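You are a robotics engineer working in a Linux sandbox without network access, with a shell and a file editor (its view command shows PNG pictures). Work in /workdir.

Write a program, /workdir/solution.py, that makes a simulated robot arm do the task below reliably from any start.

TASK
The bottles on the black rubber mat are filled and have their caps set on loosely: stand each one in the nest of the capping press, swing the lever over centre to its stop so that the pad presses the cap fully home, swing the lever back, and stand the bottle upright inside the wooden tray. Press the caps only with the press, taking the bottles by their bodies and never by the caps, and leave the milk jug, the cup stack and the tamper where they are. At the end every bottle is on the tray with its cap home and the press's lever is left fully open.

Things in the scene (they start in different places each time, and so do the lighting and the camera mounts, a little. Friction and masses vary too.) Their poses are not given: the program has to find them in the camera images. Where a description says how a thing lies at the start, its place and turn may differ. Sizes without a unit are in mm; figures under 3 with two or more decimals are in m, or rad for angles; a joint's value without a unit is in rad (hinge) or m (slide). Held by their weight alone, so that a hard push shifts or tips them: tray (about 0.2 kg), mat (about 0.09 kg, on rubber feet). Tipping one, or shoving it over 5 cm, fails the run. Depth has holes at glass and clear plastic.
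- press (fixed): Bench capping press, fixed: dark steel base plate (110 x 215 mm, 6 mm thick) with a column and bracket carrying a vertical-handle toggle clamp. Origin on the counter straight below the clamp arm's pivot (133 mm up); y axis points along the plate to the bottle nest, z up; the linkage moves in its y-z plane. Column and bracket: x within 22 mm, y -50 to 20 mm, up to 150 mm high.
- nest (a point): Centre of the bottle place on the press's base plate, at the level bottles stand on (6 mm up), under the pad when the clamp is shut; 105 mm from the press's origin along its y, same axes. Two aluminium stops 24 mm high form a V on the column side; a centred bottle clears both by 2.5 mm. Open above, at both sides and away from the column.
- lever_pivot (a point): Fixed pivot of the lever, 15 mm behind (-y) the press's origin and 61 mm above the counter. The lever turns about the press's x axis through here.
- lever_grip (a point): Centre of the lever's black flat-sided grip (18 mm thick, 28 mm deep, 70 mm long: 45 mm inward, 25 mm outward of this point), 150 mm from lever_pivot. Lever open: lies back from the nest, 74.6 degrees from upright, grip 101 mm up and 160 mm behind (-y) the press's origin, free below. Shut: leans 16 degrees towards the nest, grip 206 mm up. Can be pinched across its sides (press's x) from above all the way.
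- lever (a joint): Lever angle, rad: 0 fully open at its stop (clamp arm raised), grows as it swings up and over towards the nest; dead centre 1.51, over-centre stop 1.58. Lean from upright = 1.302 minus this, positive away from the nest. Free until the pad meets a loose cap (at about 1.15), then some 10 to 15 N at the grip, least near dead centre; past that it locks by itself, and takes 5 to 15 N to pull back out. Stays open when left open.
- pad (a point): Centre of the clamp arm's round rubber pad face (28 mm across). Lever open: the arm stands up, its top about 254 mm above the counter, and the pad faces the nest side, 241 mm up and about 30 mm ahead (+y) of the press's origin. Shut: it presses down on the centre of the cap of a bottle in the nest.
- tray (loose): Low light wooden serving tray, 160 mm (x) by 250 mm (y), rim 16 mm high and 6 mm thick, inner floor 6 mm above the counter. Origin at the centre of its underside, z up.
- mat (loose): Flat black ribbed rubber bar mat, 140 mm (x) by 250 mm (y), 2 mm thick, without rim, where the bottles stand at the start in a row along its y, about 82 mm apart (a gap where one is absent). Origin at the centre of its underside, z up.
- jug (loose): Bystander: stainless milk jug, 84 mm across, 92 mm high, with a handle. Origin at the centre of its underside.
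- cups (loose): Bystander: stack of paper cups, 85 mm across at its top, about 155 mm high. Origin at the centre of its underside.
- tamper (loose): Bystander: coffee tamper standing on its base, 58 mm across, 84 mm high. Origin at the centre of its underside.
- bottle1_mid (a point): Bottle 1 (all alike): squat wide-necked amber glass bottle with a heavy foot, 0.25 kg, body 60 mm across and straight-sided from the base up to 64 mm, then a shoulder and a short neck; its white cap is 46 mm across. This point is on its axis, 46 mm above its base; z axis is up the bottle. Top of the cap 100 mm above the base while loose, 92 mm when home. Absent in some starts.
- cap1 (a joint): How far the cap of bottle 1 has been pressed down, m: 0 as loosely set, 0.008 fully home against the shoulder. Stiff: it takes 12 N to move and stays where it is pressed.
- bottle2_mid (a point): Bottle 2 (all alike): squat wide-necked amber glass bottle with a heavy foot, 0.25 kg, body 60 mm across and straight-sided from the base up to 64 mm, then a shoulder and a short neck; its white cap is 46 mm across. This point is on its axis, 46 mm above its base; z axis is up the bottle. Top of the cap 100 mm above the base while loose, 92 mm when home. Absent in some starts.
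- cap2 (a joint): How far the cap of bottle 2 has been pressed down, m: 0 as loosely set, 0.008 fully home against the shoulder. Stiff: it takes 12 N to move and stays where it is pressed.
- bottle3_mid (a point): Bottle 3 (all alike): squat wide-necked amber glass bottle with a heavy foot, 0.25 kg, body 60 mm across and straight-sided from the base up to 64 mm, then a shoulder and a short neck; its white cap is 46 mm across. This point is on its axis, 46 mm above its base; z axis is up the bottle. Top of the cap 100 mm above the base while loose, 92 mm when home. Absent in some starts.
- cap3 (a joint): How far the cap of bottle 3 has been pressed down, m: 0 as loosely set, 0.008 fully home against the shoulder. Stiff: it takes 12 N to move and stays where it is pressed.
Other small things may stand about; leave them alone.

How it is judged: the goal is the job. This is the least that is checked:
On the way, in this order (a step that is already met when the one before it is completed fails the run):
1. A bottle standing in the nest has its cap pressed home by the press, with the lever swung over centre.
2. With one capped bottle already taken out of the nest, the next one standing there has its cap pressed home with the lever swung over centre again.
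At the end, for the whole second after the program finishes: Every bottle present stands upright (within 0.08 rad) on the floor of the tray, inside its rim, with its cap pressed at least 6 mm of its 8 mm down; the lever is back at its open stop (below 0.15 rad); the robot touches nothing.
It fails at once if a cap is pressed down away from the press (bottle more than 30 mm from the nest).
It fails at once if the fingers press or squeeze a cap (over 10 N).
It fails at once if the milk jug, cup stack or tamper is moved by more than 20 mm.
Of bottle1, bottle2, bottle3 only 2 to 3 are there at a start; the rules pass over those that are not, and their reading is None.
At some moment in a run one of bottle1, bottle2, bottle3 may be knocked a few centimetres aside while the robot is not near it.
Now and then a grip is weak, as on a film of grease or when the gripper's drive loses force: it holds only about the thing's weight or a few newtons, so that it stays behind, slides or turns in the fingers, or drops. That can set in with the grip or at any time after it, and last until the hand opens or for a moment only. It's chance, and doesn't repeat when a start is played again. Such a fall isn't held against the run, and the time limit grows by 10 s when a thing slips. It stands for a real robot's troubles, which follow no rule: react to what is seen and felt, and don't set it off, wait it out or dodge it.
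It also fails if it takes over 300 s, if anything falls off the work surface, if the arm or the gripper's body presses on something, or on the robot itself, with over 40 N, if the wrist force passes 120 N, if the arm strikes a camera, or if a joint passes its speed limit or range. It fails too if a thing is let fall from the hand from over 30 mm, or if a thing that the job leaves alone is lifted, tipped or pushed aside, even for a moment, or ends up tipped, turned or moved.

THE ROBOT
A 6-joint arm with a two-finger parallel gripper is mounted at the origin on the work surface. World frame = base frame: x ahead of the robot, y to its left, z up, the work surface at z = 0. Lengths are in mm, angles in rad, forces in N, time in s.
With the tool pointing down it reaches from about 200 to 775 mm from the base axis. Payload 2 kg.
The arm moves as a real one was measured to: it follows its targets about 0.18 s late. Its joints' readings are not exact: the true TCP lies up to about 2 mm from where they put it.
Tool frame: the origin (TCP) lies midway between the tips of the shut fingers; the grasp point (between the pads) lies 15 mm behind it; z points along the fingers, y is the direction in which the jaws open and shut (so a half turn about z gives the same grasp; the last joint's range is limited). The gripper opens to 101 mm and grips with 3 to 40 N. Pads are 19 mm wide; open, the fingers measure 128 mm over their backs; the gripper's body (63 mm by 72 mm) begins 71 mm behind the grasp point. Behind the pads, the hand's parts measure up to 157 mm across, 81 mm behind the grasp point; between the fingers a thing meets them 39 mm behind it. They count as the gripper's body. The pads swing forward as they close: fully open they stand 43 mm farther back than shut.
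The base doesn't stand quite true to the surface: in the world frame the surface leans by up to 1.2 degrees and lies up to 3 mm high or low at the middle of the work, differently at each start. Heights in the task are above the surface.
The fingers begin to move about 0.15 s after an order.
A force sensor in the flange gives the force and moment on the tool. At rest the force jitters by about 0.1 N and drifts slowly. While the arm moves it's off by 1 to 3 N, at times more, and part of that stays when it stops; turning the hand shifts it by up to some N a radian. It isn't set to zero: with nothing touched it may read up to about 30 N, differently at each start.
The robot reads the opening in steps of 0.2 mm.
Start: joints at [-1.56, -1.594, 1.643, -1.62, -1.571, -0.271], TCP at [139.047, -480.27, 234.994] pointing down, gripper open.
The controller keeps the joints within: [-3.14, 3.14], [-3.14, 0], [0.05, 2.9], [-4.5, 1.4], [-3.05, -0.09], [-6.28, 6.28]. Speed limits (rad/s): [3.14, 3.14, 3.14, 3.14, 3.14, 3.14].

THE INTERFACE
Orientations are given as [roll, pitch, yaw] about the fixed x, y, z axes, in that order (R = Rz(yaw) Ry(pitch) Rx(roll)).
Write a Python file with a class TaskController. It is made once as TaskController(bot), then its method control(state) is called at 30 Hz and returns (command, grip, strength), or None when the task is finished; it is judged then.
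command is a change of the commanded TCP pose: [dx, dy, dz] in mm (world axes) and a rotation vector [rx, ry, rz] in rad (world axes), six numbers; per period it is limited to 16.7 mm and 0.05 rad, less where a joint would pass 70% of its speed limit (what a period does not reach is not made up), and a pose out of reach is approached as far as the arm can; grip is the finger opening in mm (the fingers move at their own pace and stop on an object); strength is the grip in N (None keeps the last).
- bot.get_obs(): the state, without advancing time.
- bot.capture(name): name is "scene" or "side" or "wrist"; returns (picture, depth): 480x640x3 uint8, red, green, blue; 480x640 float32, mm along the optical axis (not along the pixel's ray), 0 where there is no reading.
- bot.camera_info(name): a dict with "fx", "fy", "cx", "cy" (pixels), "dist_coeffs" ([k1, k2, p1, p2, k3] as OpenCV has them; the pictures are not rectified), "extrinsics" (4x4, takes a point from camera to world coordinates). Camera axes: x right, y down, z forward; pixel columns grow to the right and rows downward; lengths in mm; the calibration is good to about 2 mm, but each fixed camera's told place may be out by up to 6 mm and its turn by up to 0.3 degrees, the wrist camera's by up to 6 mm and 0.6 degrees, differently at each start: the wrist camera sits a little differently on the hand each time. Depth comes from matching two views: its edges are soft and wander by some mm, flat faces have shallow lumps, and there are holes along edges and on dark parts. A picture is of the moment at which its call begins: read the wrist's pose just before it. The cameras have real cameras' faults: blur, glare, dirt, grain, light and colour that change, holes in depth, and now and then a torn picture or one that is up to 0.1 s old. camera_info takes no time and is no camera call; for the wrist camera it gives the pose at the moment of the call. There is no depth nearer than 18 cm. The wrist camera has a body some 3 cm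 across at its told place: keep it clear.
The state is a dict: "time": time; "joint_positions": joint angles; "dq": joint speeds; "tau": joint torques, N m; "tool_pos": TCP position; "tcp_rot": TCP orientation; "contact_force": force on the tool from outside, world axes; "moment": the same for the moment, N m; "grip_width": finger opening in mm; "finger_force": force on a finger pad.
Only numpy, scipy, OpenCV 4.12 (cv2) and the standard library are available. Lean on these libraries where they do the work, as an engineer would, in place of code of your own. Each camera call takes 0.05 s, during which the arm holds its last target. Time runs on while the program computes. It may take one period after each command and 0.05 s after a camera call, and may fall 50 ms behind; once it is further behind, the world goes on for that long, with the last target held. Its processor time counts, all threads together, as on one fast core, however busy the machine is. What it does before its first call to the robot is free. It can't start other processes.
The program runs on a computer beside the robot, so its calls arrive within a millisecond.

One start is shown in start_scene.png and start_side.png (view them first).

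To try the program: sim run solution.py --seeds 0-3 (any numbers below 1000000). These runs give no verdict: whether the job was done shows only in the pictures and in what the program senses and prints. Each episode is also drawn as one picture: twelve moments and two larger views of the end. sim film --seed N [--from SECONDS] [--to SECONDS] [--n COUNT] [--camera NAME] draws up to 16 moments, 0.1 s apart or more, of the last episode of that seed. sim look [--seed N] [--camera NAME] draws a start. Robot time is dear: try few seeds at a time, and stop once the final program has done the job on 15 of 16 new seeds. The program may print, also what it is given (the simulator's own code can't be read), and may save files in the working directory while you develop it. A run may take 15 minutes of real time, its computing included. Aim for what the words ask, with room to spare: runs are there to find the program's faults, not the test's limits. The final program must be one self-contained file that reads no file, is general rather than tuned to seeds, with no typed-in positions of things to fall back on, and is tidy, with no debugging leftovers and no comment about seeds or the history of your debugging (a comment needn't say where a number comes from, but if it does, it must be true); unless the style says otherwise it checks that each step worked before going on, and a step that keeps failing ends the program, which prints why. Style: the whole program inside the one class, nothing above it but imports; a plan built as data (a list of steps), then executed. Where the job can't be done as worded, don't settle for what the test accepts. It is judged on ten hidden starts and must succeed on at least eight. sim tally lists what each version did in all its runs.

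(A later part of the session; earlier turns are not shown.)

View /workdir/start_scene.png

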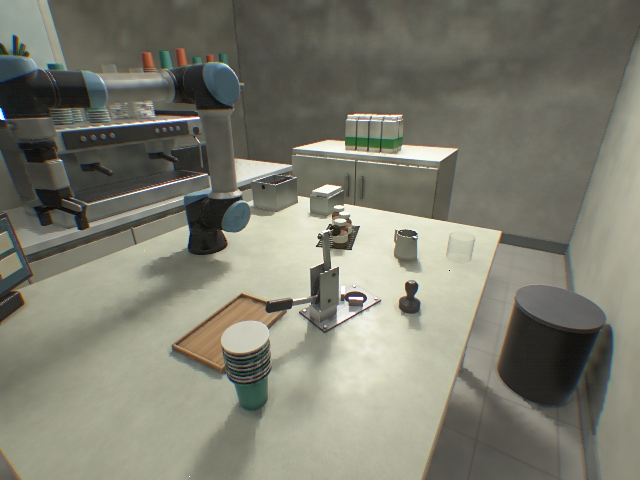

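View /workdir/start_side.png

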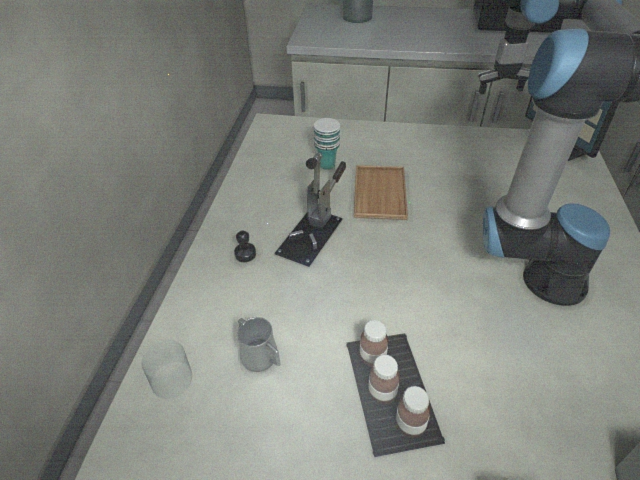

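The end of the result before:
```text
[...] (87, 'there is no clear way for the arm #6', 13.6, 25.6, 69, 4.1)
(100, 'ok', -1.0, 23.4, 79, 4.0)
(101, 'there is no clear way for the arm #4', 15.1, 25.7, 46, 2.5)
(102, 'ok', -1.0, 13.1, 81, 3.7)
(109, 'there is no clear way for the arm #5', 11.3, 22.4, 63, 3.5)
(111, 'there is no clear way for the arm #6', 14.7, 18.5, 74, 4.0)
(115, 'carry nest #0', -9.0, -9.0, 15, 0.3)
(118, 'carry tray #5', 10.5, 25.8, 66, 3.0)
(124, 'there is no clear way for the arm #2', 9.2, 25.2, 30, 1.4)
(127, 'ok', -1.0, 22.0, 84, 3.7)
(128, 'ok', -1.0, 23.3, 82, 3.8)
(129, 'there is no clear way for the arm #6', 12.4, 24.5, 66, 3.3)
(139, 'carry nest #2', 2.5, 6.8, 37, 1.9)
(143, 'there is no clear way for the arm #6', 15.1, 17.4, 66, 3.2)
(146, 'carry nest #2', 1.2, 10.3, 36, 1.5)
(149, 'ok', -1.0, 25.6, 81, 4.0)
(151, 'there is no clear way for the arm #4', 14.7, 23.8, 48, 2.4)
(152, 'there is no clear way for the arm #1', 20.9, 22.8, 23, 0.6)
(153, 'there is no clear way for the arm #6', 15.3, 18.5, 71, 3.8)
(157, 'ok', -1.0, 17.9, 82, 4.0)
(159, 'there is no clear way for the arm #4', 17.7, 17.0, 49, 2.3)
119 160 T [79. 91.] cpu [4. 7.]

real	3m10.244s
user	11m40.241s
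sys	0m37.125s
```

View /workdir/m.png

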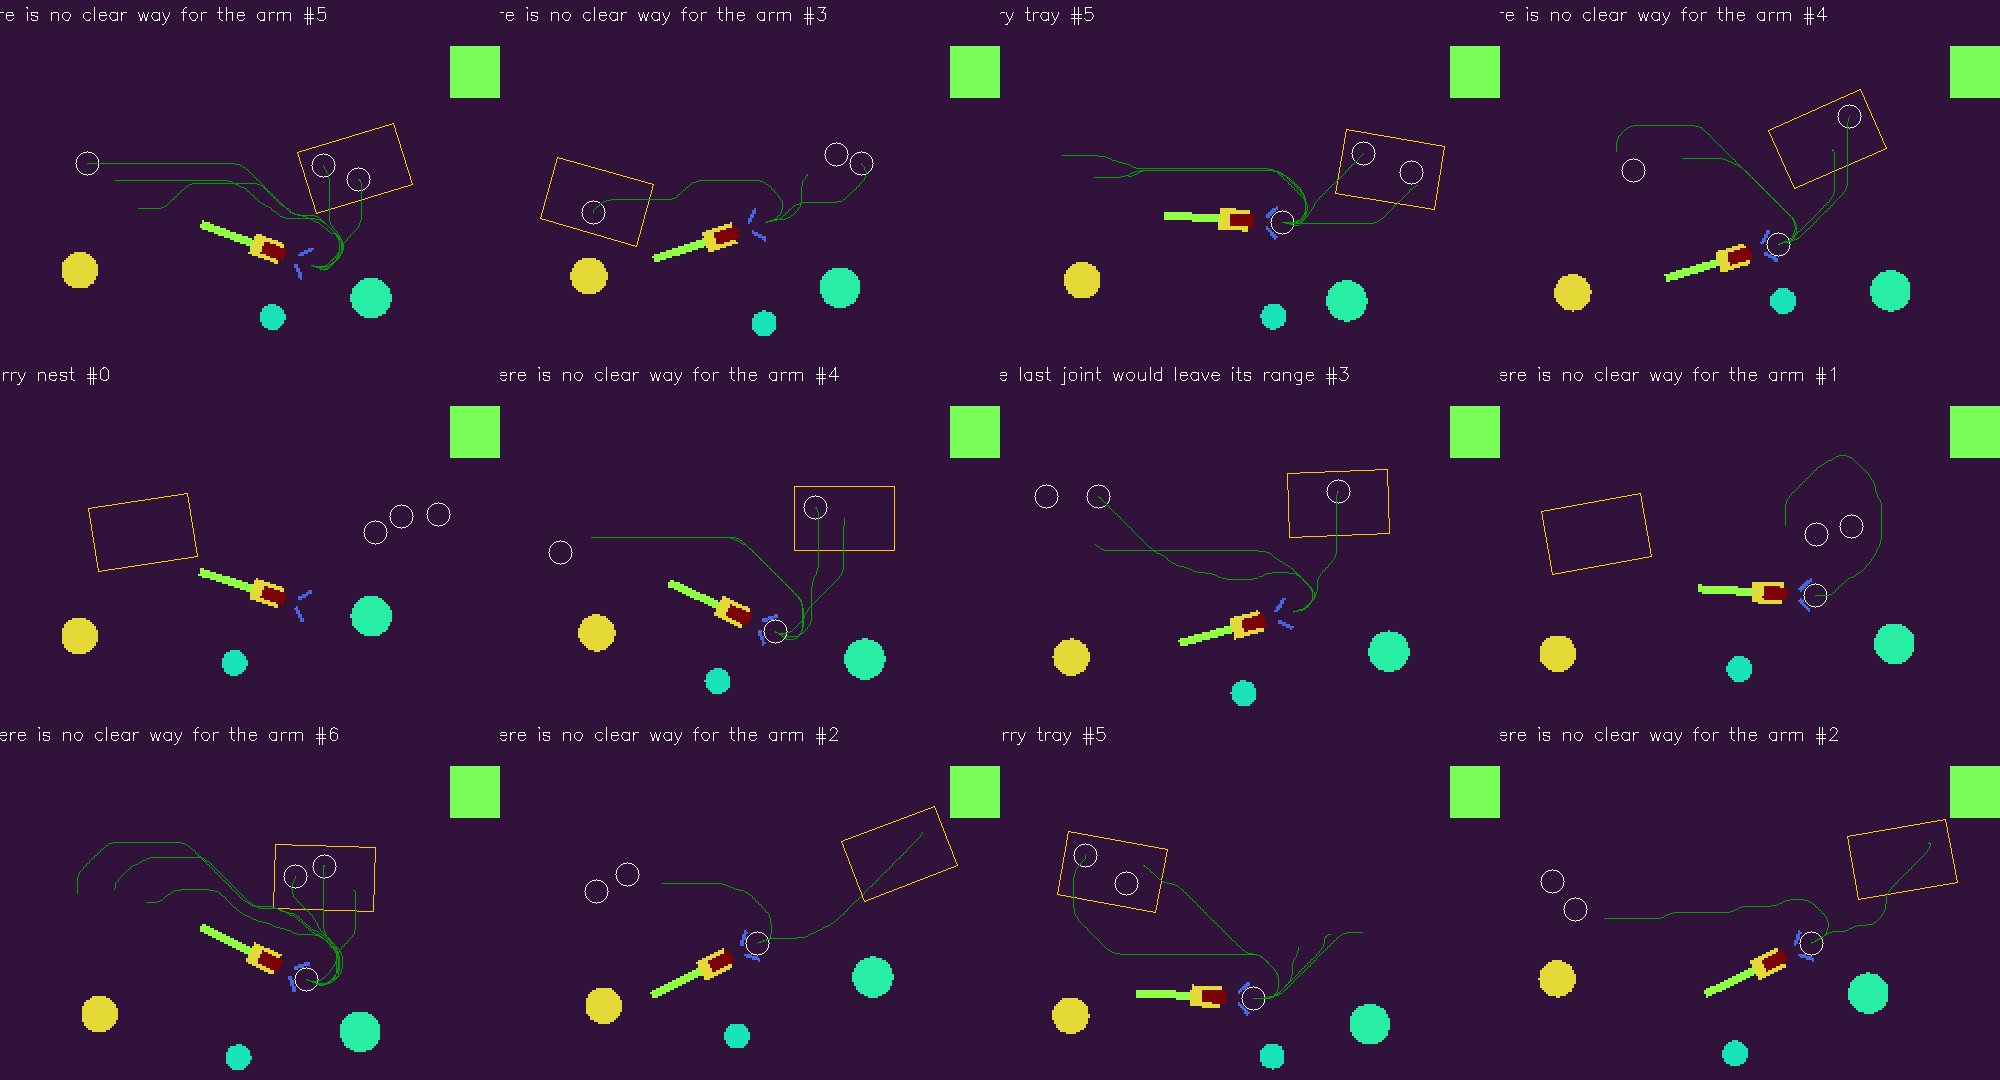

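```bash
cd /workdir; cat > dg.py <<'E'
from lay import *
import itertools
def tr(s,pose,**k):
    try: yield from TC.travel(s,pose,**k)
    except s.Failed:
        goal=s.solve(pose);ends=np.array([s.joints,goal]);re=s.clearance(ends);pl=s.forward(ends)[:,:3,3];print(ends.round(2),re.round())
        rise=np.array([0,-1,0,1,0,0])
        for up,down in((.25,.25),(.7,.7)):
            corners=np.array([s.joints,s.joints+up*rise,goal+down*rise,goal]);sm=s.timed(ndimage.zoom(corners,(15,1),order=1,mode='nearest'),420,1.35)
            fe=np.linalg.norm(s.forward(sm)[:,None,:3,3]-pl,axis=-1);w=np.minimum((re-5+.1*fe).min(1),25);c=s.clearance(sm);i=np.argmin(c-w);print('  ',up,i,len(sm),c[i].round(),w[i].round(),sm[i].round(2),s.forward(sm[i])[:3,3].round())
        raise
C.travel=tr
for k in map(int,sys.argv[1:]): print(one(k)[:-1])
E
python3 dg.py 1 2 9 14 26 27 30 47 48 54
```

```text
[[ 0.9  -1.24  1.91 -2.1  -2.44  1.75]
 [-1.47 -1.12  1.6  -1.41 -0.94  3.81]] [14. 39.]
   0.25 21 138 12.0 22.0 [ 0.73 -1.48  1.89 -1.8  -2.33  1.9 ] [402. 234. 174.]
   0.7 34 170 12.0 25.0 [ 0.78 -1.93  1.89 -1.37 -2.36  1.86] [287. 139. 326.]
(1, 'there is no clear way for the arm #5', 12.3, 19.9, 57, 3.6)
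[[-0.61 -1.31  2.37 -3.45 -1.9   0.29]
 [ 0.62 -0.68  0.82 -0.88 -1.89  2.86]] [43. 39.]
   0.25 30 88 -38.0 25.0 [-0.19 -1.35  1.85 -2.33 -1.9   1.16] [611. -94. 113.]
   0.7 69 114 3.0 25.0 [ 0.57 -1.39  0.88 -0.3  -1.89  2.76] [215. 172. 474.]
(2, 'there is no clear way for the arm #3', 19.7, 23.6, 36, 1.7)
[[-0.33 -1.12  0.81 -1.26 -1.57  0.94]
 [ 0.28 -0.54  0.56 -0.88 -2.13  2.59]] [110.  22.]
   0.25 50 71 6.0 25.0 [ 0.27 -0.78  0.57 -0.67 -2.12  2.55] [572. 115. 258.]
   0.7 74 120 -36.0 25.0 [ 0.27 -1.23  0.57 -0.22 -2.11  2.54] [347.  54. 519.]
(9, 'there is no clear way for the arm #4', 8.8, 17.3, 48, 2.7)
[[-0.37 -1.31  1.08 -1.34 -1.57  1.64]
 [ 0.31 -0.54  0.6  -1.05 -2.27  2.36]] [107.  10.]
   0.25 40 61 6.0 24.0 [ 0.28 -0.81  0.62 -0.84 -2.24  2.33] [624. 103. 268.]
   0.7 64 109 -21.0 25.0 [ 0.3  -1.22  0.61 -0.4  -2.26  2.34] [421.  48. 514.]
(14, 'there is no clear way for the arm #4', 12.2, 24.4, 48, 3.3)
[[ 0.46 -0.62  0.73 -1.01 -2.18  2.51]
 [-0.36 -1.38  1.61 -1.81 -1.57  1.26]] [21. 50.]
   0.25 30 60 5.0 25.0 [ 0.11 -1.2   1.11 -1.11 -1.92  1.97] [516.  75. 264.]
   0.7 42 103 -25.0 25.0 [ 0.45 -1.29  0.75 -0.37 -2.17  2.5 ] [351. 109. 496.]
(26, 'there is no clear way for the arm #1', 20.2, 14.8, 28, 0.6)
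[[-0.25 -1.42  1.22 -1.36 -1.57  1.77]
 [ 0.41 -0.47  0.45 -0.91 -2.21  2.46]] [102.  12.]
   0.25 41 62 1.0 25.0 [ 0.39 -0.71  0.47 -0.7  -2.2   2.44] [601. 182. 260.]
   0.7 62 108 -35.0 25.0 [ 0.39 -1.17  0.47 -0.25 -2.2   2.44] [386.  92. 528.]
(27, 'there is no clear way for the arm #6', 10.5, 16.7, 75, 4.4)
[[-0.41 -1.16  0.88 -1.29 -1.57  0.71]
 [ 0.07 -0.49  0.45 -0.71 -1.91  2.84]] [110.  43.]
   0.25 56 80 19.0 25.0 [ 0.04 -0.8   0.49 -0.51 -1.88  2.67] [526.  50. 285.]
   0.7 76 129 -23.0 25.0 [-0.01 -1.31  0.53 -0.11 -1.85  2.49] [266.  39. 538.]
(30, 'there is no clear way for the arm #2', 20.9, 24.8, 27, 1.7)
[[-0.21 -1.21  0.94 -1.3  -1.57  0.92]
 [ 0.4  -0.56  0.59 -0.84 -2.05  2.69]] [109.  30.]
   0.25 51 72 12.0 25.0 [ 0.37 -0.81  0.6  -0.63 -2.04  2.62] [519. 187. 265.]
   0.7 73 121 -32.0 25.0 [ 0.36 -1.29  0.61 -0.18 -2.02  2.58] [289.  95. 525.]
(47, 'there is no clear way for the arm #2', 21.0, 26.5, 29, 1.8)
[[ 0.21 -0.61  0.71 -0.99 -2.17  2.52]
 [-0.55 -1.19  1.36 -1.75 -1.57  1.02]] [21. 50.]
   0.25 30 66 -0.0 25.0 [-0.08 -1.08  0.96 -1.03 -1.95  1.95] [554. -33. 262.]
   0.7 42 111 -26.0 25.0 [ 0.2  -1.27  0.71 -0.35 -2.17  2.5 ] [371.  21. 497.]
(48, 'there is no clear way for the arm #3', 14.2, 22.8, 40, 1.8)
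[[-0.39 -1.45  1.25 -1.37 -1.57  1.6 ]
 [ 0.28 -0.46  0.41 -0.81 -2.13  2.59]] [108.  16.]
   0.25 41 61 1.0 25.0 [ 0.27 -0.7   0.42 -0.6  -2.12  2.57] [588. 119. 258.]
   0.7 62 108 -43.0 25.0 [ 0.27 -1.14  0.43 -0.16 -2.12  2.57] [363.  57. 526.]
(54, 'there is no clear way for the arm #4', 13.0, 25.5, 49, 2.9)
```

```bash
cd /workdir; python3 - <<'E'
from ed import Ed
e=Ed()
e.fn("travel",'''
    def travel(self, pose, then=None, settle=0.35):
        """Moves the empty hand to a pose, with the last joint wound so that it can go on through the poses in then."""
        goal = self.solve(pose)
        ahead = np.zeros(1) if then is None else np.unwrap(self.solve(then)[:, 5])
        goal[5] = min(goal[5] + 2 * np.pi * np.array([0, -1, 1]), key=lambda q: abs(q - self.joints[5])
                      + 100 * max(np.abs(q + ahead - ahead[0]).max() - 5.5, 0))
        path = ndimage.zoom(self.plan_travel(goal), (15, 1), order=1, mode="nearest")
        self.require((yield from self.follow(self.timed(path, 420, 1.35), self.force_guard(35), settle)),
                     "the arm met something")
''')
e.rep('''    # ------------------------------------------------------------------ moving
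''','''    def plan_travel(self, goal):
        """Joint waypoints to the goal: the shortest roomy way through a roadmap whose edges are checked on demand."""
        ends = np.array([self.joints, goal])
        room_at_ends, poses = self.clearance(ends), self.forward(ends)
        vias = [np.linspace(*ends, 40).repeat(4, axis=0) + [0, -0.25, 0, 0, 0, 0]
                + self.random.normal(0, [0.2, 0.25, 0.3, 0.35, 0.3, 0.2], (160, 6))]
        for up, back in itertools.product((0, 70, 150, 250), (0, 70, 150)):
            via = self.inverse(self.shift([0, 0, up]) @ poses @ self.shift([0, 0, -back]))
            via[:, 5] = ends[:, 5] + self.wrap(via[:, 5] - ends[:, 5])
            vias.append(via)
        vias = np.vstack(vias)
        nodes = np.vstack([ends, vias[self.clearance(vias) > 35]])
        costs = np.linalg.norm((nodes[:, None] - nodes) * [1.3, 1.5, 1, 0.7, 0.7, 0.6], axis=-1) + 0.1
        checked = set()
        while len(checked) < 600:
            total, before = csgraph.dijkstra(costs, indices=1, return_predecessors=True)
            if np.isinf(total[0]):
                break
            chain = [0]
            while chain[-1] != 1:
                chain.append(before[chain[-1]])
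            unchecked = {tuple(sorted(edge)) for edge in zip(chain, chain[1:])} - checked
            if not unchecked:
                return nodes[chain]
            for a, b in unchecked:
                samples = np.linspace(nodes[a], nodes[b], 60)
                room = self.clearance(samples)
                from_ends = np.linalg.norm(self.forward(samples)[:, None, :3, 3] - poses[:, :3, 3], axis=-1)
                needed, wanted = (np.minimum((room_at_ends - 5 + slope * from_ends).min(axis=1), most)
                                  for slope, most in ((0.03, 12), (0.15, 30)))
                extra = 0.05 * max(np.max(wanted - room), 0) if np.all(room > needed) else np.inf
                costs[a, b] = costs[b, a] = costs[a, b] + extra
            checked |= unchecked
        raise self.Failed("there is no clear way for the arm")

    # ------------------------------------------------------------------ moving
''')
e.rep("        self.script = self.execute()\n","        self.random = np.random.default_rng(0)\n        self.script = self.execute()\n")
e.rep("yield from self.travel(ready, turn_ahead=route[:, 3] - route[0, 3])","yield from self.travel(ready, then=self.route_poses(route))")
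e.rep("poses = self.grip_pose(route[:, :3] + [0, 0, self.GRIP_HEIGHT], route[:, 3])","poses = self.route_poses(route)")
e.rep("    def pad_centre(self):","""    def route_poses(self, route):
        return self.grip_pose(route[:, :3] + [0, 0, self.GRIP_HEIGHT], route[:, 3])

    def pad_centre(self):""")
e.rep("""np.array([-2.5, -3.0, 0.35, -4.3, -2.8, -6.1])""","np.array([-3.0, -3.05, 0.25, -4.4, -2.95, -6.2])")
e.rep("""np.array([2.5, -0.1, 2.65, 1.2, -0.35, 6.1])""","np.array([3.0, -0.1, 2.8, 1.3, -0.2, 6.2])")
e.rep('''or itself; -1 if the joints are out of range."""
        valid = np.all((joints > self.JOINT_LOW) & (joints < self.JOINT_HIGH), axis=-1)
''','''or itself. A joint near its limit counts as little room."""
        in_range = 150 * np.minimum(joints - self.JOINT_LOW, self.JOINT_HIGH - joints).min(axis=-1)
''')
e.rep("Least room between the robot and its surroundings or itself. A joint near its limit counts as little room.","Least room between the robot and its surroundings or itself; a joint near its limit counts as little.")
e.rep("return np.where(valid, room, -1.0)","return np.nan_to_num(np.minimum(room, in_range), nan=-100)")
e.fn("rank_places",'''
    def rank_places(self, bottle):
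        """Places in the tray for a bottle, first those that leave most room for it and for the bottles to come."""
        standing = self.others(bottle)
        placed = [other.top for other in self.bottles if other is not bottle and other.capped]
        places = self.apply(self.tray, [(x, y, self.TRAY_FLOOR) for x in (-30, 0, 30) for y in range(-75, 76, 25)])
        places = places[self.bottle_room(places, standing) > 6]
        spots = np.vstack([places, self.apply(self.press, self.NEST)])
        headings = np.linspace(-np.pi, np.pi, 24, endpoint=False)

        def rooms_with(tops):
            """Room at each place, and last at the nest, for each heading, when bottles stand at tops."""
            hand = self.grip_clearance(spots[:, None] + [0, 0, self.GRIP_HEIGHT], headings, tops)
            return np.minimum(hand, np.r_[self.bottle_room(places, tops) + 5, np.inf][:, None])

        now, later = rooms_with(standing), rooms_with(placed)
        beside = np.array([rooms_with([place + [0, 0, self.CAP_HOME]]) for place in places])
        count = min(1 + sum(not other.capped for other in self.bottles), len(places))
        self.require(count, "there is no free place in the tray")
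        orders = np.array(list(itertools.permutations(range(len(places)), count))).T
        rooms = [now[orders[0]]]
        for step in range(1, count):
            for spot in (orders[step], np.full_like(orders[step], -1)):
                rooms.append(np.minimum(later[spot], beside[orders[:step], spot].min(axis=0)))
        cost = np.minimum(self.crowding(np.sort(rooms)[..., -3:].mean(axis=-1)), 100).sum(axis=0)
        best_first = dict.fromkeys(orders[0, np.argsort(cost)])
        return [places[k] for k in best_first if now[k].max() > 2]
''')
e.rep('''    def grip_clearance(self''','''    def bottle_room(self, places, others):
        """Room around a bottle that stands at, or passes low over, the places."""
        low = np.concatenate([places[..., :2], np.full_like(places[..., :1], 15)], axis=-1)
        return self.gap(low, others) - self.BOTTLE_RADIUS

    def grip_clearance(self''')
e.rep("self.gap(held * [1, 1, 0] + [0, 0, 15], others) - self.BOTTLE_RADIUS","self.bottle_room(places, others)")
e.rep("""        self.current = bottle = self.current or min((b for b in self.bottles if not b.capped), key=self.pick_cost)
        if not self.in_nest(bottle):
            yield from self.open_lever()
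            yield from self.transfer(bottle, [self.apply(self.press, self.NEST + [0, 1.5, 0])], self.lead_from_nest())
        self.require(self.in_nest(bottle), "the""","""        spot, lead = self.apply(self.press, self.NEST + [0, 1.5, 0]), self.lead_from_nest()
        if not self.current:
            waiting = sorted((bottle for bottle in self.bottles if not bottle.capped), key=self.pick_cost)
            self.current = next((bottle for bottle in waiting[:-1] if self.plan_carry(bottle, spot, lead) is not None),
                                waiting[-1])
        if not self.in_nest(self.current):
            yield from self.open_lever()
            yield from self.transfer(self.current, [spot], lead)
        self.require(self.in_nest(self.current), "the""")
e.save()
s=open('lay.py').read()
s=s.replace("turn_ahead=rt[:,3]-rt[0,3]","then=c.route_poses(rt)")
s=s.replace("            b=min((b for b in c.bottles if not b.capped),key=c.pick_cost)","            w=sorted((b for b in c.bottles if not b.capped),key=c.pick_cost);b=next((b for b in w[:-1] if c.plan_carry(b,nest,c.lead_from_nest()) is not None),w[-1])")
s=s.replace("(5,20)","(65,20)").replace("        s.T+=len","        if len(samples)>1 and settle==0.35: s.minroom=min(s.minroom,s.clearance(samples).min())\n        s.T+=len").replace("c.T=0;","c.T=0;c.minroom=99;")
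s=s.replace("round(time.process_time()-t0,1),","round(time.process_time()-t0,1),round(float(c.minroom)),").replace("or x[3]<3]","or x[3]<3 or x[6]<3]")
open('lay.py','w').write(s)
E
time python3 lay.py 0 160
```

View /workdir/m.png

```text
(12, 'carry nest #0', -9.0, -9.0, 16, 1.5, 29)
(15, 'ok', 15.7, 25.8, 79, 9.5, -5)
(47, 'carry tray #5', 14.9, 24.8, 77, 8.7, -3)
(59, 'carry nest #0', -9.0, -9.0, 17, 3.1, 53)
(63, 'carry nest #0', -9.0, -9.0, 15, 2.6, 28)
(67, 'carry tray #5', 10.0, 25.1, 68, 7.7, 13)
(69, 'carry tray #1', 1.1, 2.6, 28, 19.8, 28)
(90, 'there is no free place in the tray #5', 14.3, 24.3, 69, 10.1, 20)
(115, 'carry nest #0', -9.0, -9.0, 15, 1.1, 45)
(118, 'carry tray #5', 10.5, 25.8, 67, 6.9, 29)
(139, 'carry nest #2', 2.5, 6.8, 37, 3.7, 16)
(146, 'carry nest #2', 1.2, 10.3, 34, 3.5, 29)
149 160 T [81. 89.] cpu [ 8.6 19.8]

real	6m25.945s
user	24m5.099s
sys	0m50.919s
```

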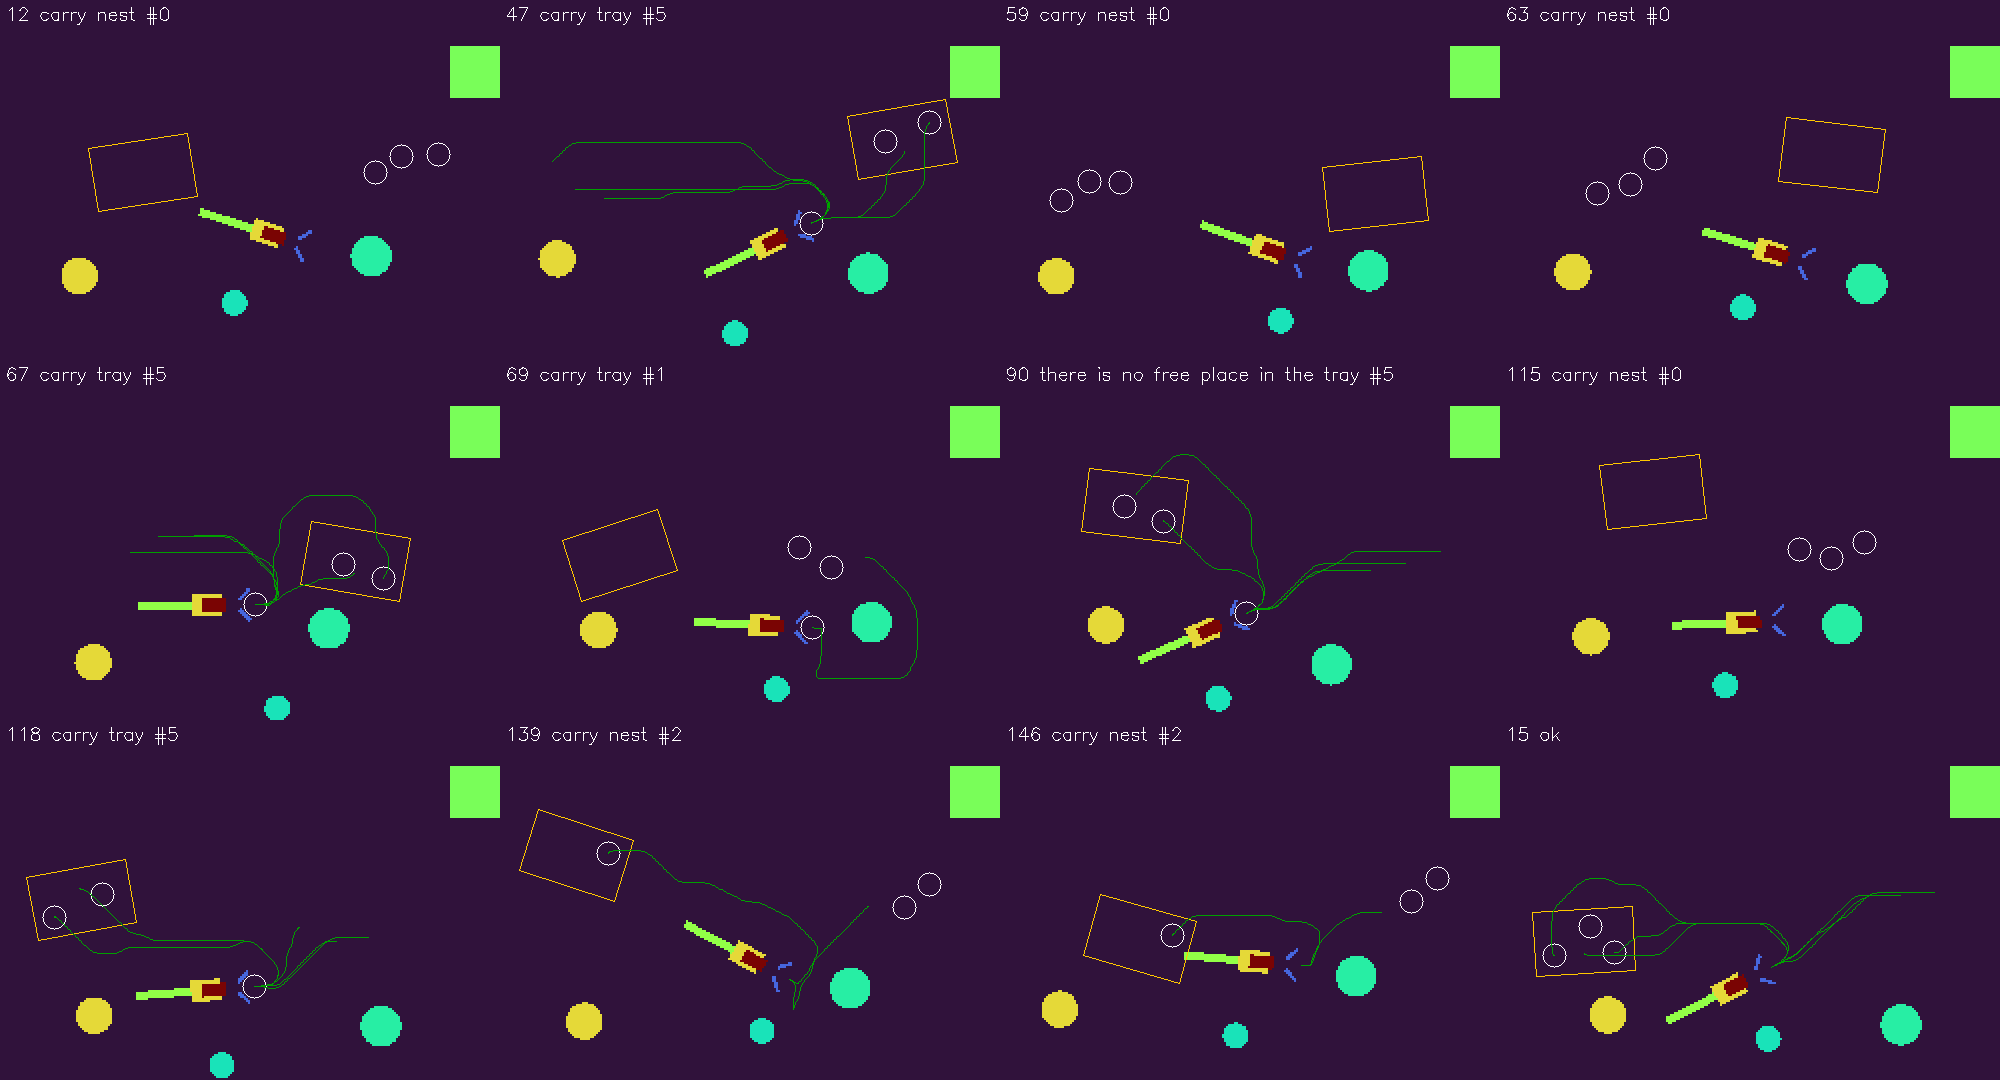

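```bash
cd /workdir; python3 - <<'E'
from ed import Ed
e=Ed()
e.rep('''    class Bottle:
''','''    class NoRoute(Failed):
        """A bottle cannot be carried to where it should go."""

    class Bottle:
''')
e.rep("""so that a slip leaves them standing
""","""so that a slip leaves them standing
    LIFTS = (0, 25, 125)      # on top of that, if there is no lower way: over the nest's stops, over other things
""")
e.fn("bottle_room",'''
    def bottle_room(self, places, others, level=0):
        """Room in plan view between a bottle at the places and whatever stands higher than the level."""
        index = np.moveaxis((places[..., :2] - self.MAP_LOW[:2]) / self.MAP_CELL - 0.5, -1, 0)
        cells = ndimage.map_coordinates(ndimage.distance_transform_edt(self.heights <= level), index,
                                        order=1, mode="nearest")
        gaps = [np.linalg.norm(places[..., :2] - top[:2], axis=-1) - self.BOTTLE_RADIUS
                for top in others if top[2] > level]
        return np.min([(cells - 0.5) * self.MAP_CELL, *gaps], axis=0) - self.BOTTLE_RADIUS
''')
e.rep("        self.top = top\n","        self.heights = top\n")
e.rep("self.press = self.tray = self.distances = self.current = None","self.press = self.tray = self.heights = self.distances = self.current = None")
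e.rep('''    def grip_clearance(self, point, headings, others):
        """Room for the hand at each heading, while it grips at a point and on its way there."""
        return np.min([self.clearance(self.inverse(self.counter @ self.grip_pose(point, headings, back)), others)
                       for back in (0, self.STAND_OFF / 2, self.STAND_OFF)], axis=0)
''','''    def grip_clearance(self, point, headings, others, lift=0):
        """Room for the hand at each heading: gripping at a point, on its way there and lifting from there."""
        poses = [self.grip_pose(point, headings, back) for back in (0, self.STAND_OFF / 2, self.STAND_OFF)]
        poses += [self.grip_pose(point + [0, 0, up], headings) for up in range(lift, 0, -35)]
        return self.clearance(self.inverse(self.counter @ np.array(poses)), others).min(axis=0)
''')
e.rep('''    def plan_carry(self, bottle, spot, lead):
''','''    def plan_carry(self, bottle, spots):
        """The lowest route on which the bottle can be carried to one of the spots, earlier spots first."""
        for lift, spot in itertools.product(self.LIFTS, spots):
            if (route := self.plan_route(bottle, spot, lift)) is not None:
                return route
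        raise self.NoRoute("there is no clear way to carry the bottle")

    def plan_route(self, bottle, spot, lift):
''')
e.rep("""        lead_in = [point[:2]]
        if self.offset(bottle, self.apply(self.press, self.NEST)) < 15:
            lead_in.append(point[:2] + self.lead_from_nest())
        lead_out = [spot[:2]] if lead is None else [spot[:2] + lead, spot[:2]]
        ends = np.array([lead_in[-1], lead_out[0]])
""","""        start, goal = point[:2], spot[:2]
        ends = np.array([start, goal])
        if not lift:    # a low route enters and leaves the nest's V straight, by its open side
            at_nest = np.linalg.norm(ends - self.apply(self.press, self.NEST)[:2], axis=1) < 15
            ends[at_nest] += 30 * self.press[:2, 1]
""")
e.rep("self.carry_height(places) + self.GRIP_HEIGHT]","self.carry_height(places) + lift + self.GRIP_HEIGHT]")
e.rep("bottle_room = self.bottle_room(places, others)","bottle_room = self.bottle_room(places, others, lift + self.PLATE_TOP)")
e.rep("self.grip_clearance(point, headings, others)","self.grip_clearance(point, headings, others, lift)")
e.rep("""        total = total[last] + 100 * self.crowding(self.grip_clearance(spot + [0, 0, self.GRIP_HEIGHT], headings, others))
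""","""        room_at_goal = self.grip_clearance(spot + [0, 0, self.GRIP_HEIGHT], headings, others, lift)
        total = total[last] + 100 * self.crowding(room_at_goal)
""")
e.rep("[[*lead_in[0], route[0, 2]], route, *[[*place, route[-1, 2]] for place in lead_out]]","[[*start, route[0, 2]], route, [*ends[1], route[-1, 2]], [*goal, route[-1, 2]]]")
e.rep("self.carry_height(route).astype(float), 9)","self.carry_height(route) + float(lift), 9)")
e.fn("lead_from_nest","")
e.rep("""        spot, lead = self.apply(self.press, self.NEST + [0, 1.5, 0]), self.lead_from_nest()
        if not self.current:
            waiting = sorted((bottle for bottle in self.bottles if not bottle.capped), key=self.pick_cost)
            self.current = next((bottle for bottle in waiting[:-1] if self.plan_carry(bottle, spot, lead) is not None),
                                waiting[-1])
""","""        spot = self.apply(self.press, self.NEST + [0, 1.5, 0])
        self.current = self.current or self.next_bottle(spot)
""")
e.rep("self.transfer(self.current, [spot], lead)","self.transfer(self.current, [spot])")
e.rep('''    def transfer(self, bottle, spots, lead=None):
        """Picks a bottle up, stands it on the first of the spots that it can be carried to and looks at it.

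        If a lead is given, the bottle comes in straight from the spot plus that lead.
        """
        route = yield from self.line_up(bottle, spots, lead)''','''    def transfer(self, bottle, spots):
        """Picks a bottle up, stands it on the first of the spots that it can be carried to and looks at it."""
        route = yield from self.line_up(bottle, spots)''')
e.rep("def line_up(self, bottle, spots, lead):","def line_up(self, bottle, spots):")
e.rep("""            routes = (self.plan_carry(bottle, spot, lead) for spot in spots)
            route = next((route for route in routes if route is not None), None)
            self.require(route is not None, "there is no clear way to carry the bottle")
""","""            route = self.plan_carry(bottle, spots)
""")
e.fn("pick_cost",'''
    def next_bottle(self, spot):
        """The bottle to cap next: one with room for the hand, near the spot and with a low way there."""
        def cost(bottle):
            room = self.grip_clearance(self.grip_point(bottle), np.linspace(-np.pi, np.pi, 24), self.others(bottle))
            return 100 * self.crowding(room.max()) + self.offset(bottle, spot)

        waiting = sorted((bottle for bottle in self.bottles if not bottle.capped), key=cost)
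        for lift, bottle in itertools.product(self.LIFTS, waiting):
            if len(waiting) == 1 or self.plan_route(bottle, spot, lift) is not None:
                return bottle
        raise self.NoRoute("no bottle can be carried to the nest")
''')
e.fn("put_in_tray",'''
    def put_in_tray(self, bottle):
        yield from self.watch_bottles(self.bottles)
        try:
            yield from self.transfer(bottle, self.rank_places(bottle)[1])
        except self.NoRoute:
            yield from self.make_room()
            yield from self.transfer(bottle, self.rank_places(bottle)[1])
        self.require(self.in_tray(bottle), "the bottle does not stand in the tray")

    def make_room(self):
        """Shifts the bottle in the tray whose move leaves the most room for those still to come."""
        options = [(*self.rank_places(bottle), bottle) for bottle in self.bottles if self.in_tray(bottle)]
        self.require(options, "there is no clear way to the tray")
        _, places, bottle = min(options, key=lambda option: option[0])
        yield from self.transfer(bottle, places)
''')
e.rep('''        """Places in the tray for a bottle, first those that leave most room for it and for the bottles to come."""
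''','''        """The best few places in the tray for a bottle: those that leave most room for it and the bottles to come.

        Returns the crowding of the best arrangement, and the places.
        """
''')
e.rep("if other is not bottle and other.capped]","if other is not bottle and self.in_tray(other)]")
e.rep("""        count = min(1 + sum(not other.capped for other in self.bottles), len(places))
        self.require(count, "there is no free place in the tray")
        orders = np.array(list(itertools.permutations(range(len(places)), count))).T
""","""        count = len(self.bottles) - len(placed)
        orders = np.array(list(itertools.product(range(len(places)), repeat=count))).T
""")
e.rep("""        places = places[self.bottle_room(places, standing) > 6]
""","""        places = places[self.bottle_room(places, standing) > 6]
        if not len(places):
            return np.inf, []
""")
e.rep("return [places[k] for k in best_first if now[k].max() > 2]","return cost.min(), [places[k] for k in best_first if now[k].max() > 2][:4]")
e.rep('''        places = self.apply(self.tray, [(x, y, self.TRAY_FLOOR) for x in (-30, 0, 30) for y in range(-75, 76, 25)])
''','''        places = self.apply(self.tray, [(x, y, self.TRAY_FLOOR) for x in (-30, 0, 30) for y in range(-75, 76, 25)])
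''')
e.save()
s=open('lay.py').read()
s=s.replace("    c.distances=","    c.heights=top;c.distances=")
s=s.replace("""        rt=next((x for x in (c.plan_carry(b,s,lead) for s in spots) if x is not None),None);c.require(rt is not None,'carry '+('nest' if lead is not None else 'tray'))""","        rt=c.plan_carry(b,spots);lifts.append(int(rt[:,2].min()//25*25) if rt[:,2].min()>30 else 0)")
s=s.replace("rooms=[];","rooms=[];lifts=[];")
s=s.replace("w=sorted((b for b in c.bottles if not b.capped),key=c.pick_cost);b=next((b for b in w[:-1] if c.plan_carry(b,nest,c.lead_from_nest()) is not None),w[-1])","b=c.next_bottle(nest)")
s=s.replace("move(b,[nest],c.lead_from_nest())","move(b,[nest],0)")
s=s.replace("            move(b,c.rank_places(b),None)","""            try: move(b,c.rank_places(b)[1],None)
            except c.NoRoute:
                o=[(*c.rank_places(x),x) for x in c.bottles if c.in_tray(x)];c.require(o,'no tray');_,p,x=min(o,key=lambda o:o[0]);move(x,p,None);move(b,c.rank_places(b)[1],None)""")
s=s.replace("c.gap(p[None,:3]+[0,0,5],c.others(b))[0]-30 for p in rt]","c.bottle_room(p[None],c.others(b),p[2]-5)[0] for p in rt[::3]]).repeat(3)[:len(rt)];(0").replace("br=np.array([","br=np.array([")
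s=s.replace("round(float(c.minroom)),","round(float(c.minroom)),lifts,").replace("or x[6]<3]","or x[6]<3 or any(x[7]) or len(x[7])!=6]")
s=s.replace("range(int(sys.argv[1]),int(sys.argv[2])))","eval(sys.argv[1]),1)")
open('lay.py','w').write(s)
E
time python3 lay.py "[12,15,47,59,63,67,69,90,115,118,139,146]+list(range(200,320))"
```

View /workdir/m.png

```text
(12, 'ok', 14.3, 29.6, 84, 19.0, 21, [25, 25, 25, 25, 25, 25])
(15, 'ok', 15.7, 25.8, 80, 9.4, -5, [0, 0, 0, 0, 0, 0])
(47, 'ok', 14.9, 24.2, 91, 10.0, -3, [0, 0, 0, 0, 0, 0, 0])
(59, 'ok', 15.2, 26.5, 79, 20.0, 26, [25, 25, 25, 25, 25, 25])
(63, 'ok', 14.0, 29.5, 84, 19.1, 26, [25, 25, 25, 25, 25, 25])
(67, 'ok', 8.1, 8.6, 77, 8.3, 13, [0, 0, 0, 0, 0, 25])
(69, 'ok', 1.1, 2.6, 74, 16.2, 14, [0, 25, 25, 25, 25, 25])
(90, 'ok', 14.3, 25.0, 86, 10.5, 20, [0, 0, 0, 0, 0, 0, 0])
(115, 'ok', 10.8, 28.9, 75, 20.9, 25, [25, 25, 25, 25, 25, 25])
(118, 'ok', 10.5, 26.6, 82, 10.1, 29, [0, 0, 0, 0, 0, 0, 0])
(139, 'ok', 2.5, 7.0, 93, 12.7, 16, [0, 0, 25, 0, 25, 0])
(146, 'ok', 1.2, 10.3, 83, 11.6, 29, [0, 0, 25, 0, 25, 0])
(238, 'ok', 12.4, 15.8, 78, 9.0, 16, [0, 0, 0, 0, 0, 25])
(241, 'ok', 6.8, 18.1, 85, 6.3, -5, [0, 0, 0, 0, 0, 0])
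(250, 'ok', 10.3, 8.9, 86, 9.2, 15, [0, 0, 0, 0, 25, 0])
(266, 'ok', 6.0, 10.5, 83, 17.7, 29, [0, 25, 25, 25, 25, 25])
(267, 'ok', 5.3, 14.8, 88, 10.0, -5, [0, 0, 0, 0, 0, 0])
(279, 'ok', 14.0, 11.5, 87, 6.7, -1, [0, 0, 0, 0, 0, 0])
(316, 'ok', 14.1, 15.6, 83, 8.5, -2, [0, 0, 0, 0, 0, 0])
132 132 T [82. 93.] cpu [ 8.85 20.9 ]

real	5m41.116s
user	21m23.238s
sys	0m52.326s
```

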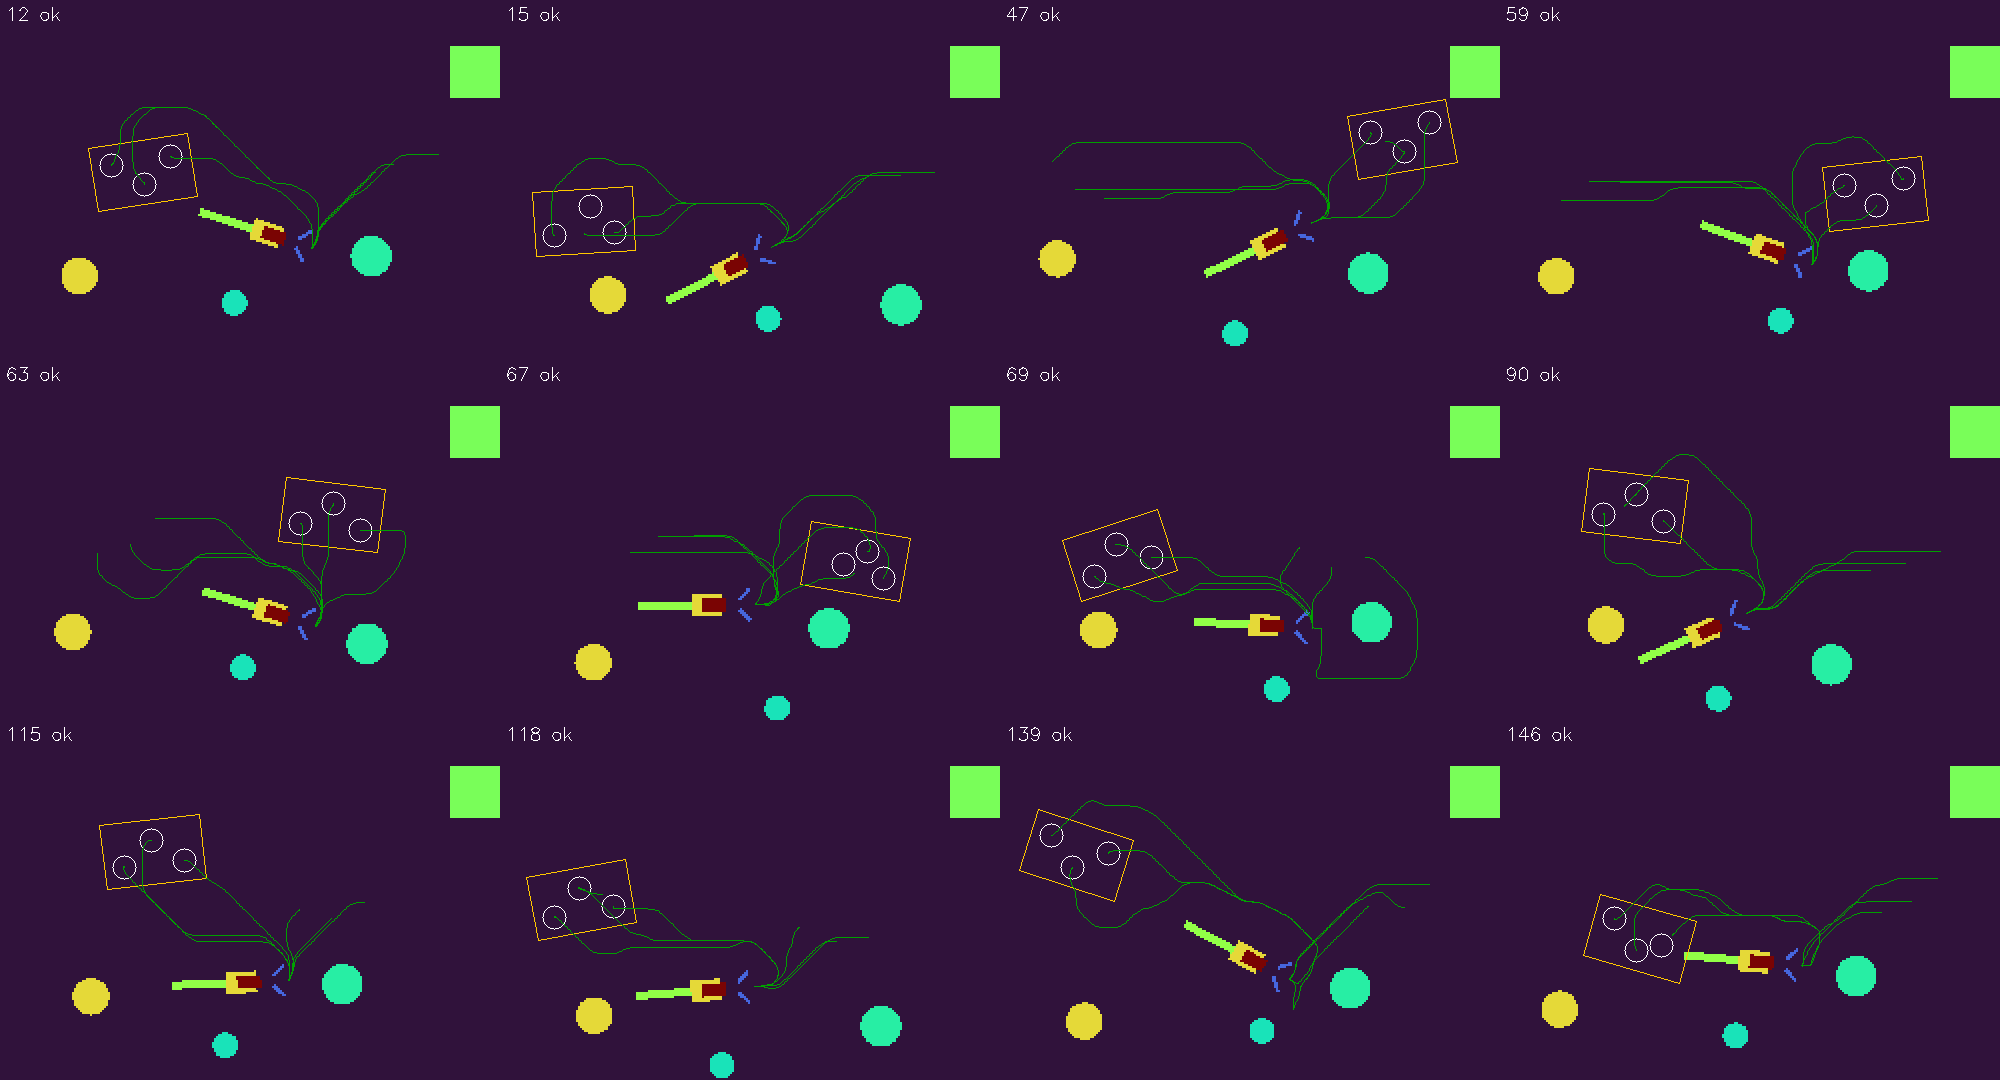

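```bash
cd /workdir; python3 - <<'E'
from ed import Ed
e=Ed()
e.rep("""        bottle_room = np.where(at_ends, np.maximum(bottle_room, 5), bottle_room)
""","""        room = np.minimum(room, np.where(at_ends, np.maximum(bottle_room, 10), bottle_room)[..., None])
        if lift < self.LIFTS[-1]:    # better to go higher than to squeeze past something
            room[(room < 9) & ~at_ends[..., None]] = 0
""")
e.rep("self.crowding(np.minimum(room, bottle_room[..., None]))","self.crowding(room)")
e.save()
s=open('lay.py').read()
s=s.replace("        s.T+=len","        if settle==0.35 and (k:=s.clearance(samples)).min()<3: print('low',k.argmin(),len(k),k[[0,-1]].round(),k.min().round())\n        s.T+=len")
open('lay.py','w').write(s)
s=open('wrap.txt').read()
s=s.replace("if hasattr(s,'callog'): print('   cal',s.callog[0][:3],s.callog[0][3:7]*1000,[(a,float(b)) for a,b in s.callog[1]])","pass")
s=s.replace("print('   tray',r,*s.traylog)","print('   tray',r,s.tray[:2,3])").replace("def lower(s,b,*k):","def lower(s,*k):").replace("Base.lower(s,b,*k)","Base.lower(s,*k)")
open('wrap.txt','w').write(s)
E
cat > inj.txt <<'E'
    n_c=0
    def hold_guard(s,b):
        g=Base.hold_guard(s,b); s.n_c+=1; n=[0]; s.LIFTS=(25,125) if s.n_c==1 else Base.LIFTS
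        def f(look=False):
            n[0]+=1
            if s.n_c in (3,5):
                if n[0]==(35 if s.n_c==3 else 75): s.opening=61; print('   INJECT',s.state['time'],s.pad_centre())
                if n[0]==(38 if s.n_c==3 else 78): s.opening=50
                if s.n_c==5: s.state['finger_force']=35
            r=g(look)
            if r and s.opening==61: s.opening=50
            if r: print('   noticed',s.state['time'],s.state['grip_width'],s.state['finger_force'])
            return r
        return f
    LIFTS=(25,125)
E
python3 lay.py "[15,47,69,139,146,241,267,279,316,266,250,67]"; cat solution.py wrap.txt inj.txt > dev.py; time sim run dev.py --seeds 103
```

```text
low 0 45 [ -5. 135.] -5.0
low 0 107 [ -2. 135.] -2.0
low 0 73 [ -5. 136.] -5.0
low 0 45 [ -3. 137.] -3.0
low 0 64 [ -5. 136.] -5.0
low 0 56 [ -1. 139.] -1.0
(15, 'ok', 15.7, 25.8, 80, 11.0, -5, [0, 0, 0, 0, 0, 0])
(47, 'ok', 14.9, 24.2, 91, 11.8, -3, [0, 0, 0, 0, 0, 0, 0])
(69, 'ok', 5.4, 18.6, 75, 18.9, 14, [0, 25, 25, 25, 25, 25])
(139, 'ok', 2.5, 12.8, 87, 31.9, 24, [0, 25, 25, 25, 25, 25])
(146, 'ok', 1.5, 13.6, 83, 15.6, 29, [0, 0, 25, 0, 25, 0])
(241, 'ok', 6.8, 18.1, 85, 9.1, -5, [0, 0, 0, 0, 0, 0])
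(267, 'ok', 5.3, 14.8, 88, 13.3, -5, [0, 0, 0, 0, 0, 0])
(279, 'ok', 14.0, 11.5, 87, 9.4, -1, [0, 0, 0, 0, 0, 0])
(316, 'ok', 14.1, 15.6, 83, 11.1, -2, [0, 0, 0, 0, 0, 0])
(266, 'ok', 6.0, 19.2, 83, 19.4, 29, [0, 25, 25, 25, 25, 25])
(250, 'ok', 10.4, 8.9, 86, 10.4, 15, [0, 0, 0, 0, 25, 0])
(67, 'ok', 8.1, 8.6, 77, 10.2, 13, [0, 0, 0, 0, 0, 25])
12 12 T [84. 91.] cpu [11.45 31.9 ]
seed 103: ran (168.06 s, 5.16 s of it while the program computed)
  peaks (forces smoothed over 0.04 s; joint_speed as a share of its limit): {'wrist_N': 35.99, 'joint_speed': 0.51}
  printed:
      6.0 s  survey the counter: done
       press [ 600.2  -136.21] -0.38
     13.0 s  locate the press: done
       tray True [ 564.   -380.94]
     15.5 s  locate the tray: done
     18.1 s  locate the bottles: done
       21.0 sight True moved [ 2.44 -1.8  -0.35] press-local [-149.13  351.5   101.48] axis [0. 0.] []
       lowered: base z 4.6
       31.5 sight True moved [-0.38  0.28 -0.76] press-local [ -0.28 106.6  103.83] axis [0. 0.] []
     31.5 s  stand bottle 1 in the nest: done
       seat True 1.68 [ 0.99 -0.98]
     39.7 s  shut the lever on bottle 1: done
       seat True -0.017 [ 0.84 -0.57]
       lever seen -0.0 believed -0.02 play [ 0.84 -0.57]
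     45.5 s  open the lever from bottle 1: done
     48.3 s  a bottle is found 44 mm from where it was left
       50.6 sight True moved [-0.57 -2.21  0.78] press-local [  0.01 104.33  96.61] axis [0. 0.] []
       lowered: base z 6.9
       63.5 sight True moved [-0.59 -0.61  0.17] press-local [  74.36 -206.3    99.08] axis [0. 0.] []
     63.5 s  stand bottle 1 in the tray: done
       68.1 sight True moved [ 2.    0.06 -2.  ] press-local [-201.    377.6    99.81] axis [0. 0.] []
       INJECT 72.0917 [558.23 131.52  56.95]
       noticed 72.2583 60.160000000000004 0.05235742894001305
       lowered: base z 11.6
       74.8 sight True moved [ -7.62  -1.14 -13.75] press-local [-143.52  231.05   97.83] axis [0. 0.] []
     74.8 s  stand bottle 2 in the nest: failed, the bottle slipped or met something
       76.6 sight True moved [0.2  0.07 0.15] press-local [-143.36  231.19   97.99] axis [0. 0.] []
       lowered: base z 4.3
       84.5 sight True moved [-0.17  0.6  -0.49] press-local [ -0.17 107.01 103.84] axis [0. 0.] []
     84.5 s  stand bottle 2 in the nest: done
       seat True 1.68 [ 0.98 -0.89]
     93.1 s  shut the lever on bottle 2: done
       seat True -0.02 [ 0.75 -0.33]
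       lever seen -0.0 believed -0.02 play [ 0.75 -0.33]
     99.0 s  open the lever from bottle 2: done
       102.3 sight True moved [-0.97 -2.65  0.85] press-local [ -0.08 104.2   96.69] axis [0. 0.] []
       INJECT 107.6083 [499.52 -67.87  56.85]
       noticed 108.4417 59.04 35
       lowered: base z 11.0
       111.4 sight True moved [ -3.51  -1.91 -10.54] press-local [-113.56  -67.21   92.49] axis [0. 0.] []
    111.4 s  stand bottle 2 in the tray: failed, the bottle slipped or met something
    111.4 s  stand bottle 2 in the nest: done
    111.4 s  shut the lever on bottle 2: done
    111.4 s  open the lever from bottle 2: done
       112.7 sight True moved [-0.03  0.03  0.07] press-local [-113.61  -67.19   92.56] axis [0. 0.] []
       lowered: base z 7.5
       121.8 sight True moved [-0.68  0.61 -0.5 ] press-local [ 114.81 -296.44   98.99] axis [0. 0.] []
    121.8 s  stand bottle 2 in the tray: done
       126.2 sight True moved [-2.23  3.92  1.27] press-local [-266.42  484.62  100.99] axis [0. 0.] []
       lowered: base z 4.4
       135.8 sight True moved [-0.22  0.22 -0.51] press-local [ -0.03 106.65 103.92] axis [0. 0.] []
    135.8 s  stand bottle 3 in the nest: done
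       seat True 1.677 [ 0.97 -0.93]
    143.8 s  shut the lever on bottle 3: done
       seat True -0.02 [ 0.76 -0.34]
       lever seen -0.0 believed -0.02 play [ 0.76 -0.34]
    149.7 s  open the lever from bottle 3: done
       152.9 sight True moved [-0.78 -2.28  0.84] press-local [  0.09 104.24  96.75] axis [0. 0.] []
       lowered: base z 5.7
       164.8 sight True moved [-0.96  0.29 -0.05] press-local [  39.58 -275.78   97.62] axis [0. 0.] []
    164.8 s  stand bottle 3 in the tray: done
       tray True [ 564.01 -379.73]
    166.3 s  a bottle stands at (-31, -25) in the tray, 92.1 mm tall
    166.3 s  a bottle stands at (29, -74) in the tray, 91.8 mm tall
    166.3 s  a bottle stands at (29, 24) in the tray, 92.0 mm tall
    166.3 s  inspect the tray: done
    166.3 s  all 3 bottles are capped and stand in the tray
    saved 7 shots 110 wall 377
    tray-local [array([-30.8, -24.8,  98.1]), array([ 29.3, -73.5,  97.8]), array([28.5, 23.6, 98. ])]
seed 103 drawn, picture: /workdir/pics/film_20_103.png
1 run

real	6m24.386s
user	0m0.040s
sys	0m0.014s
```

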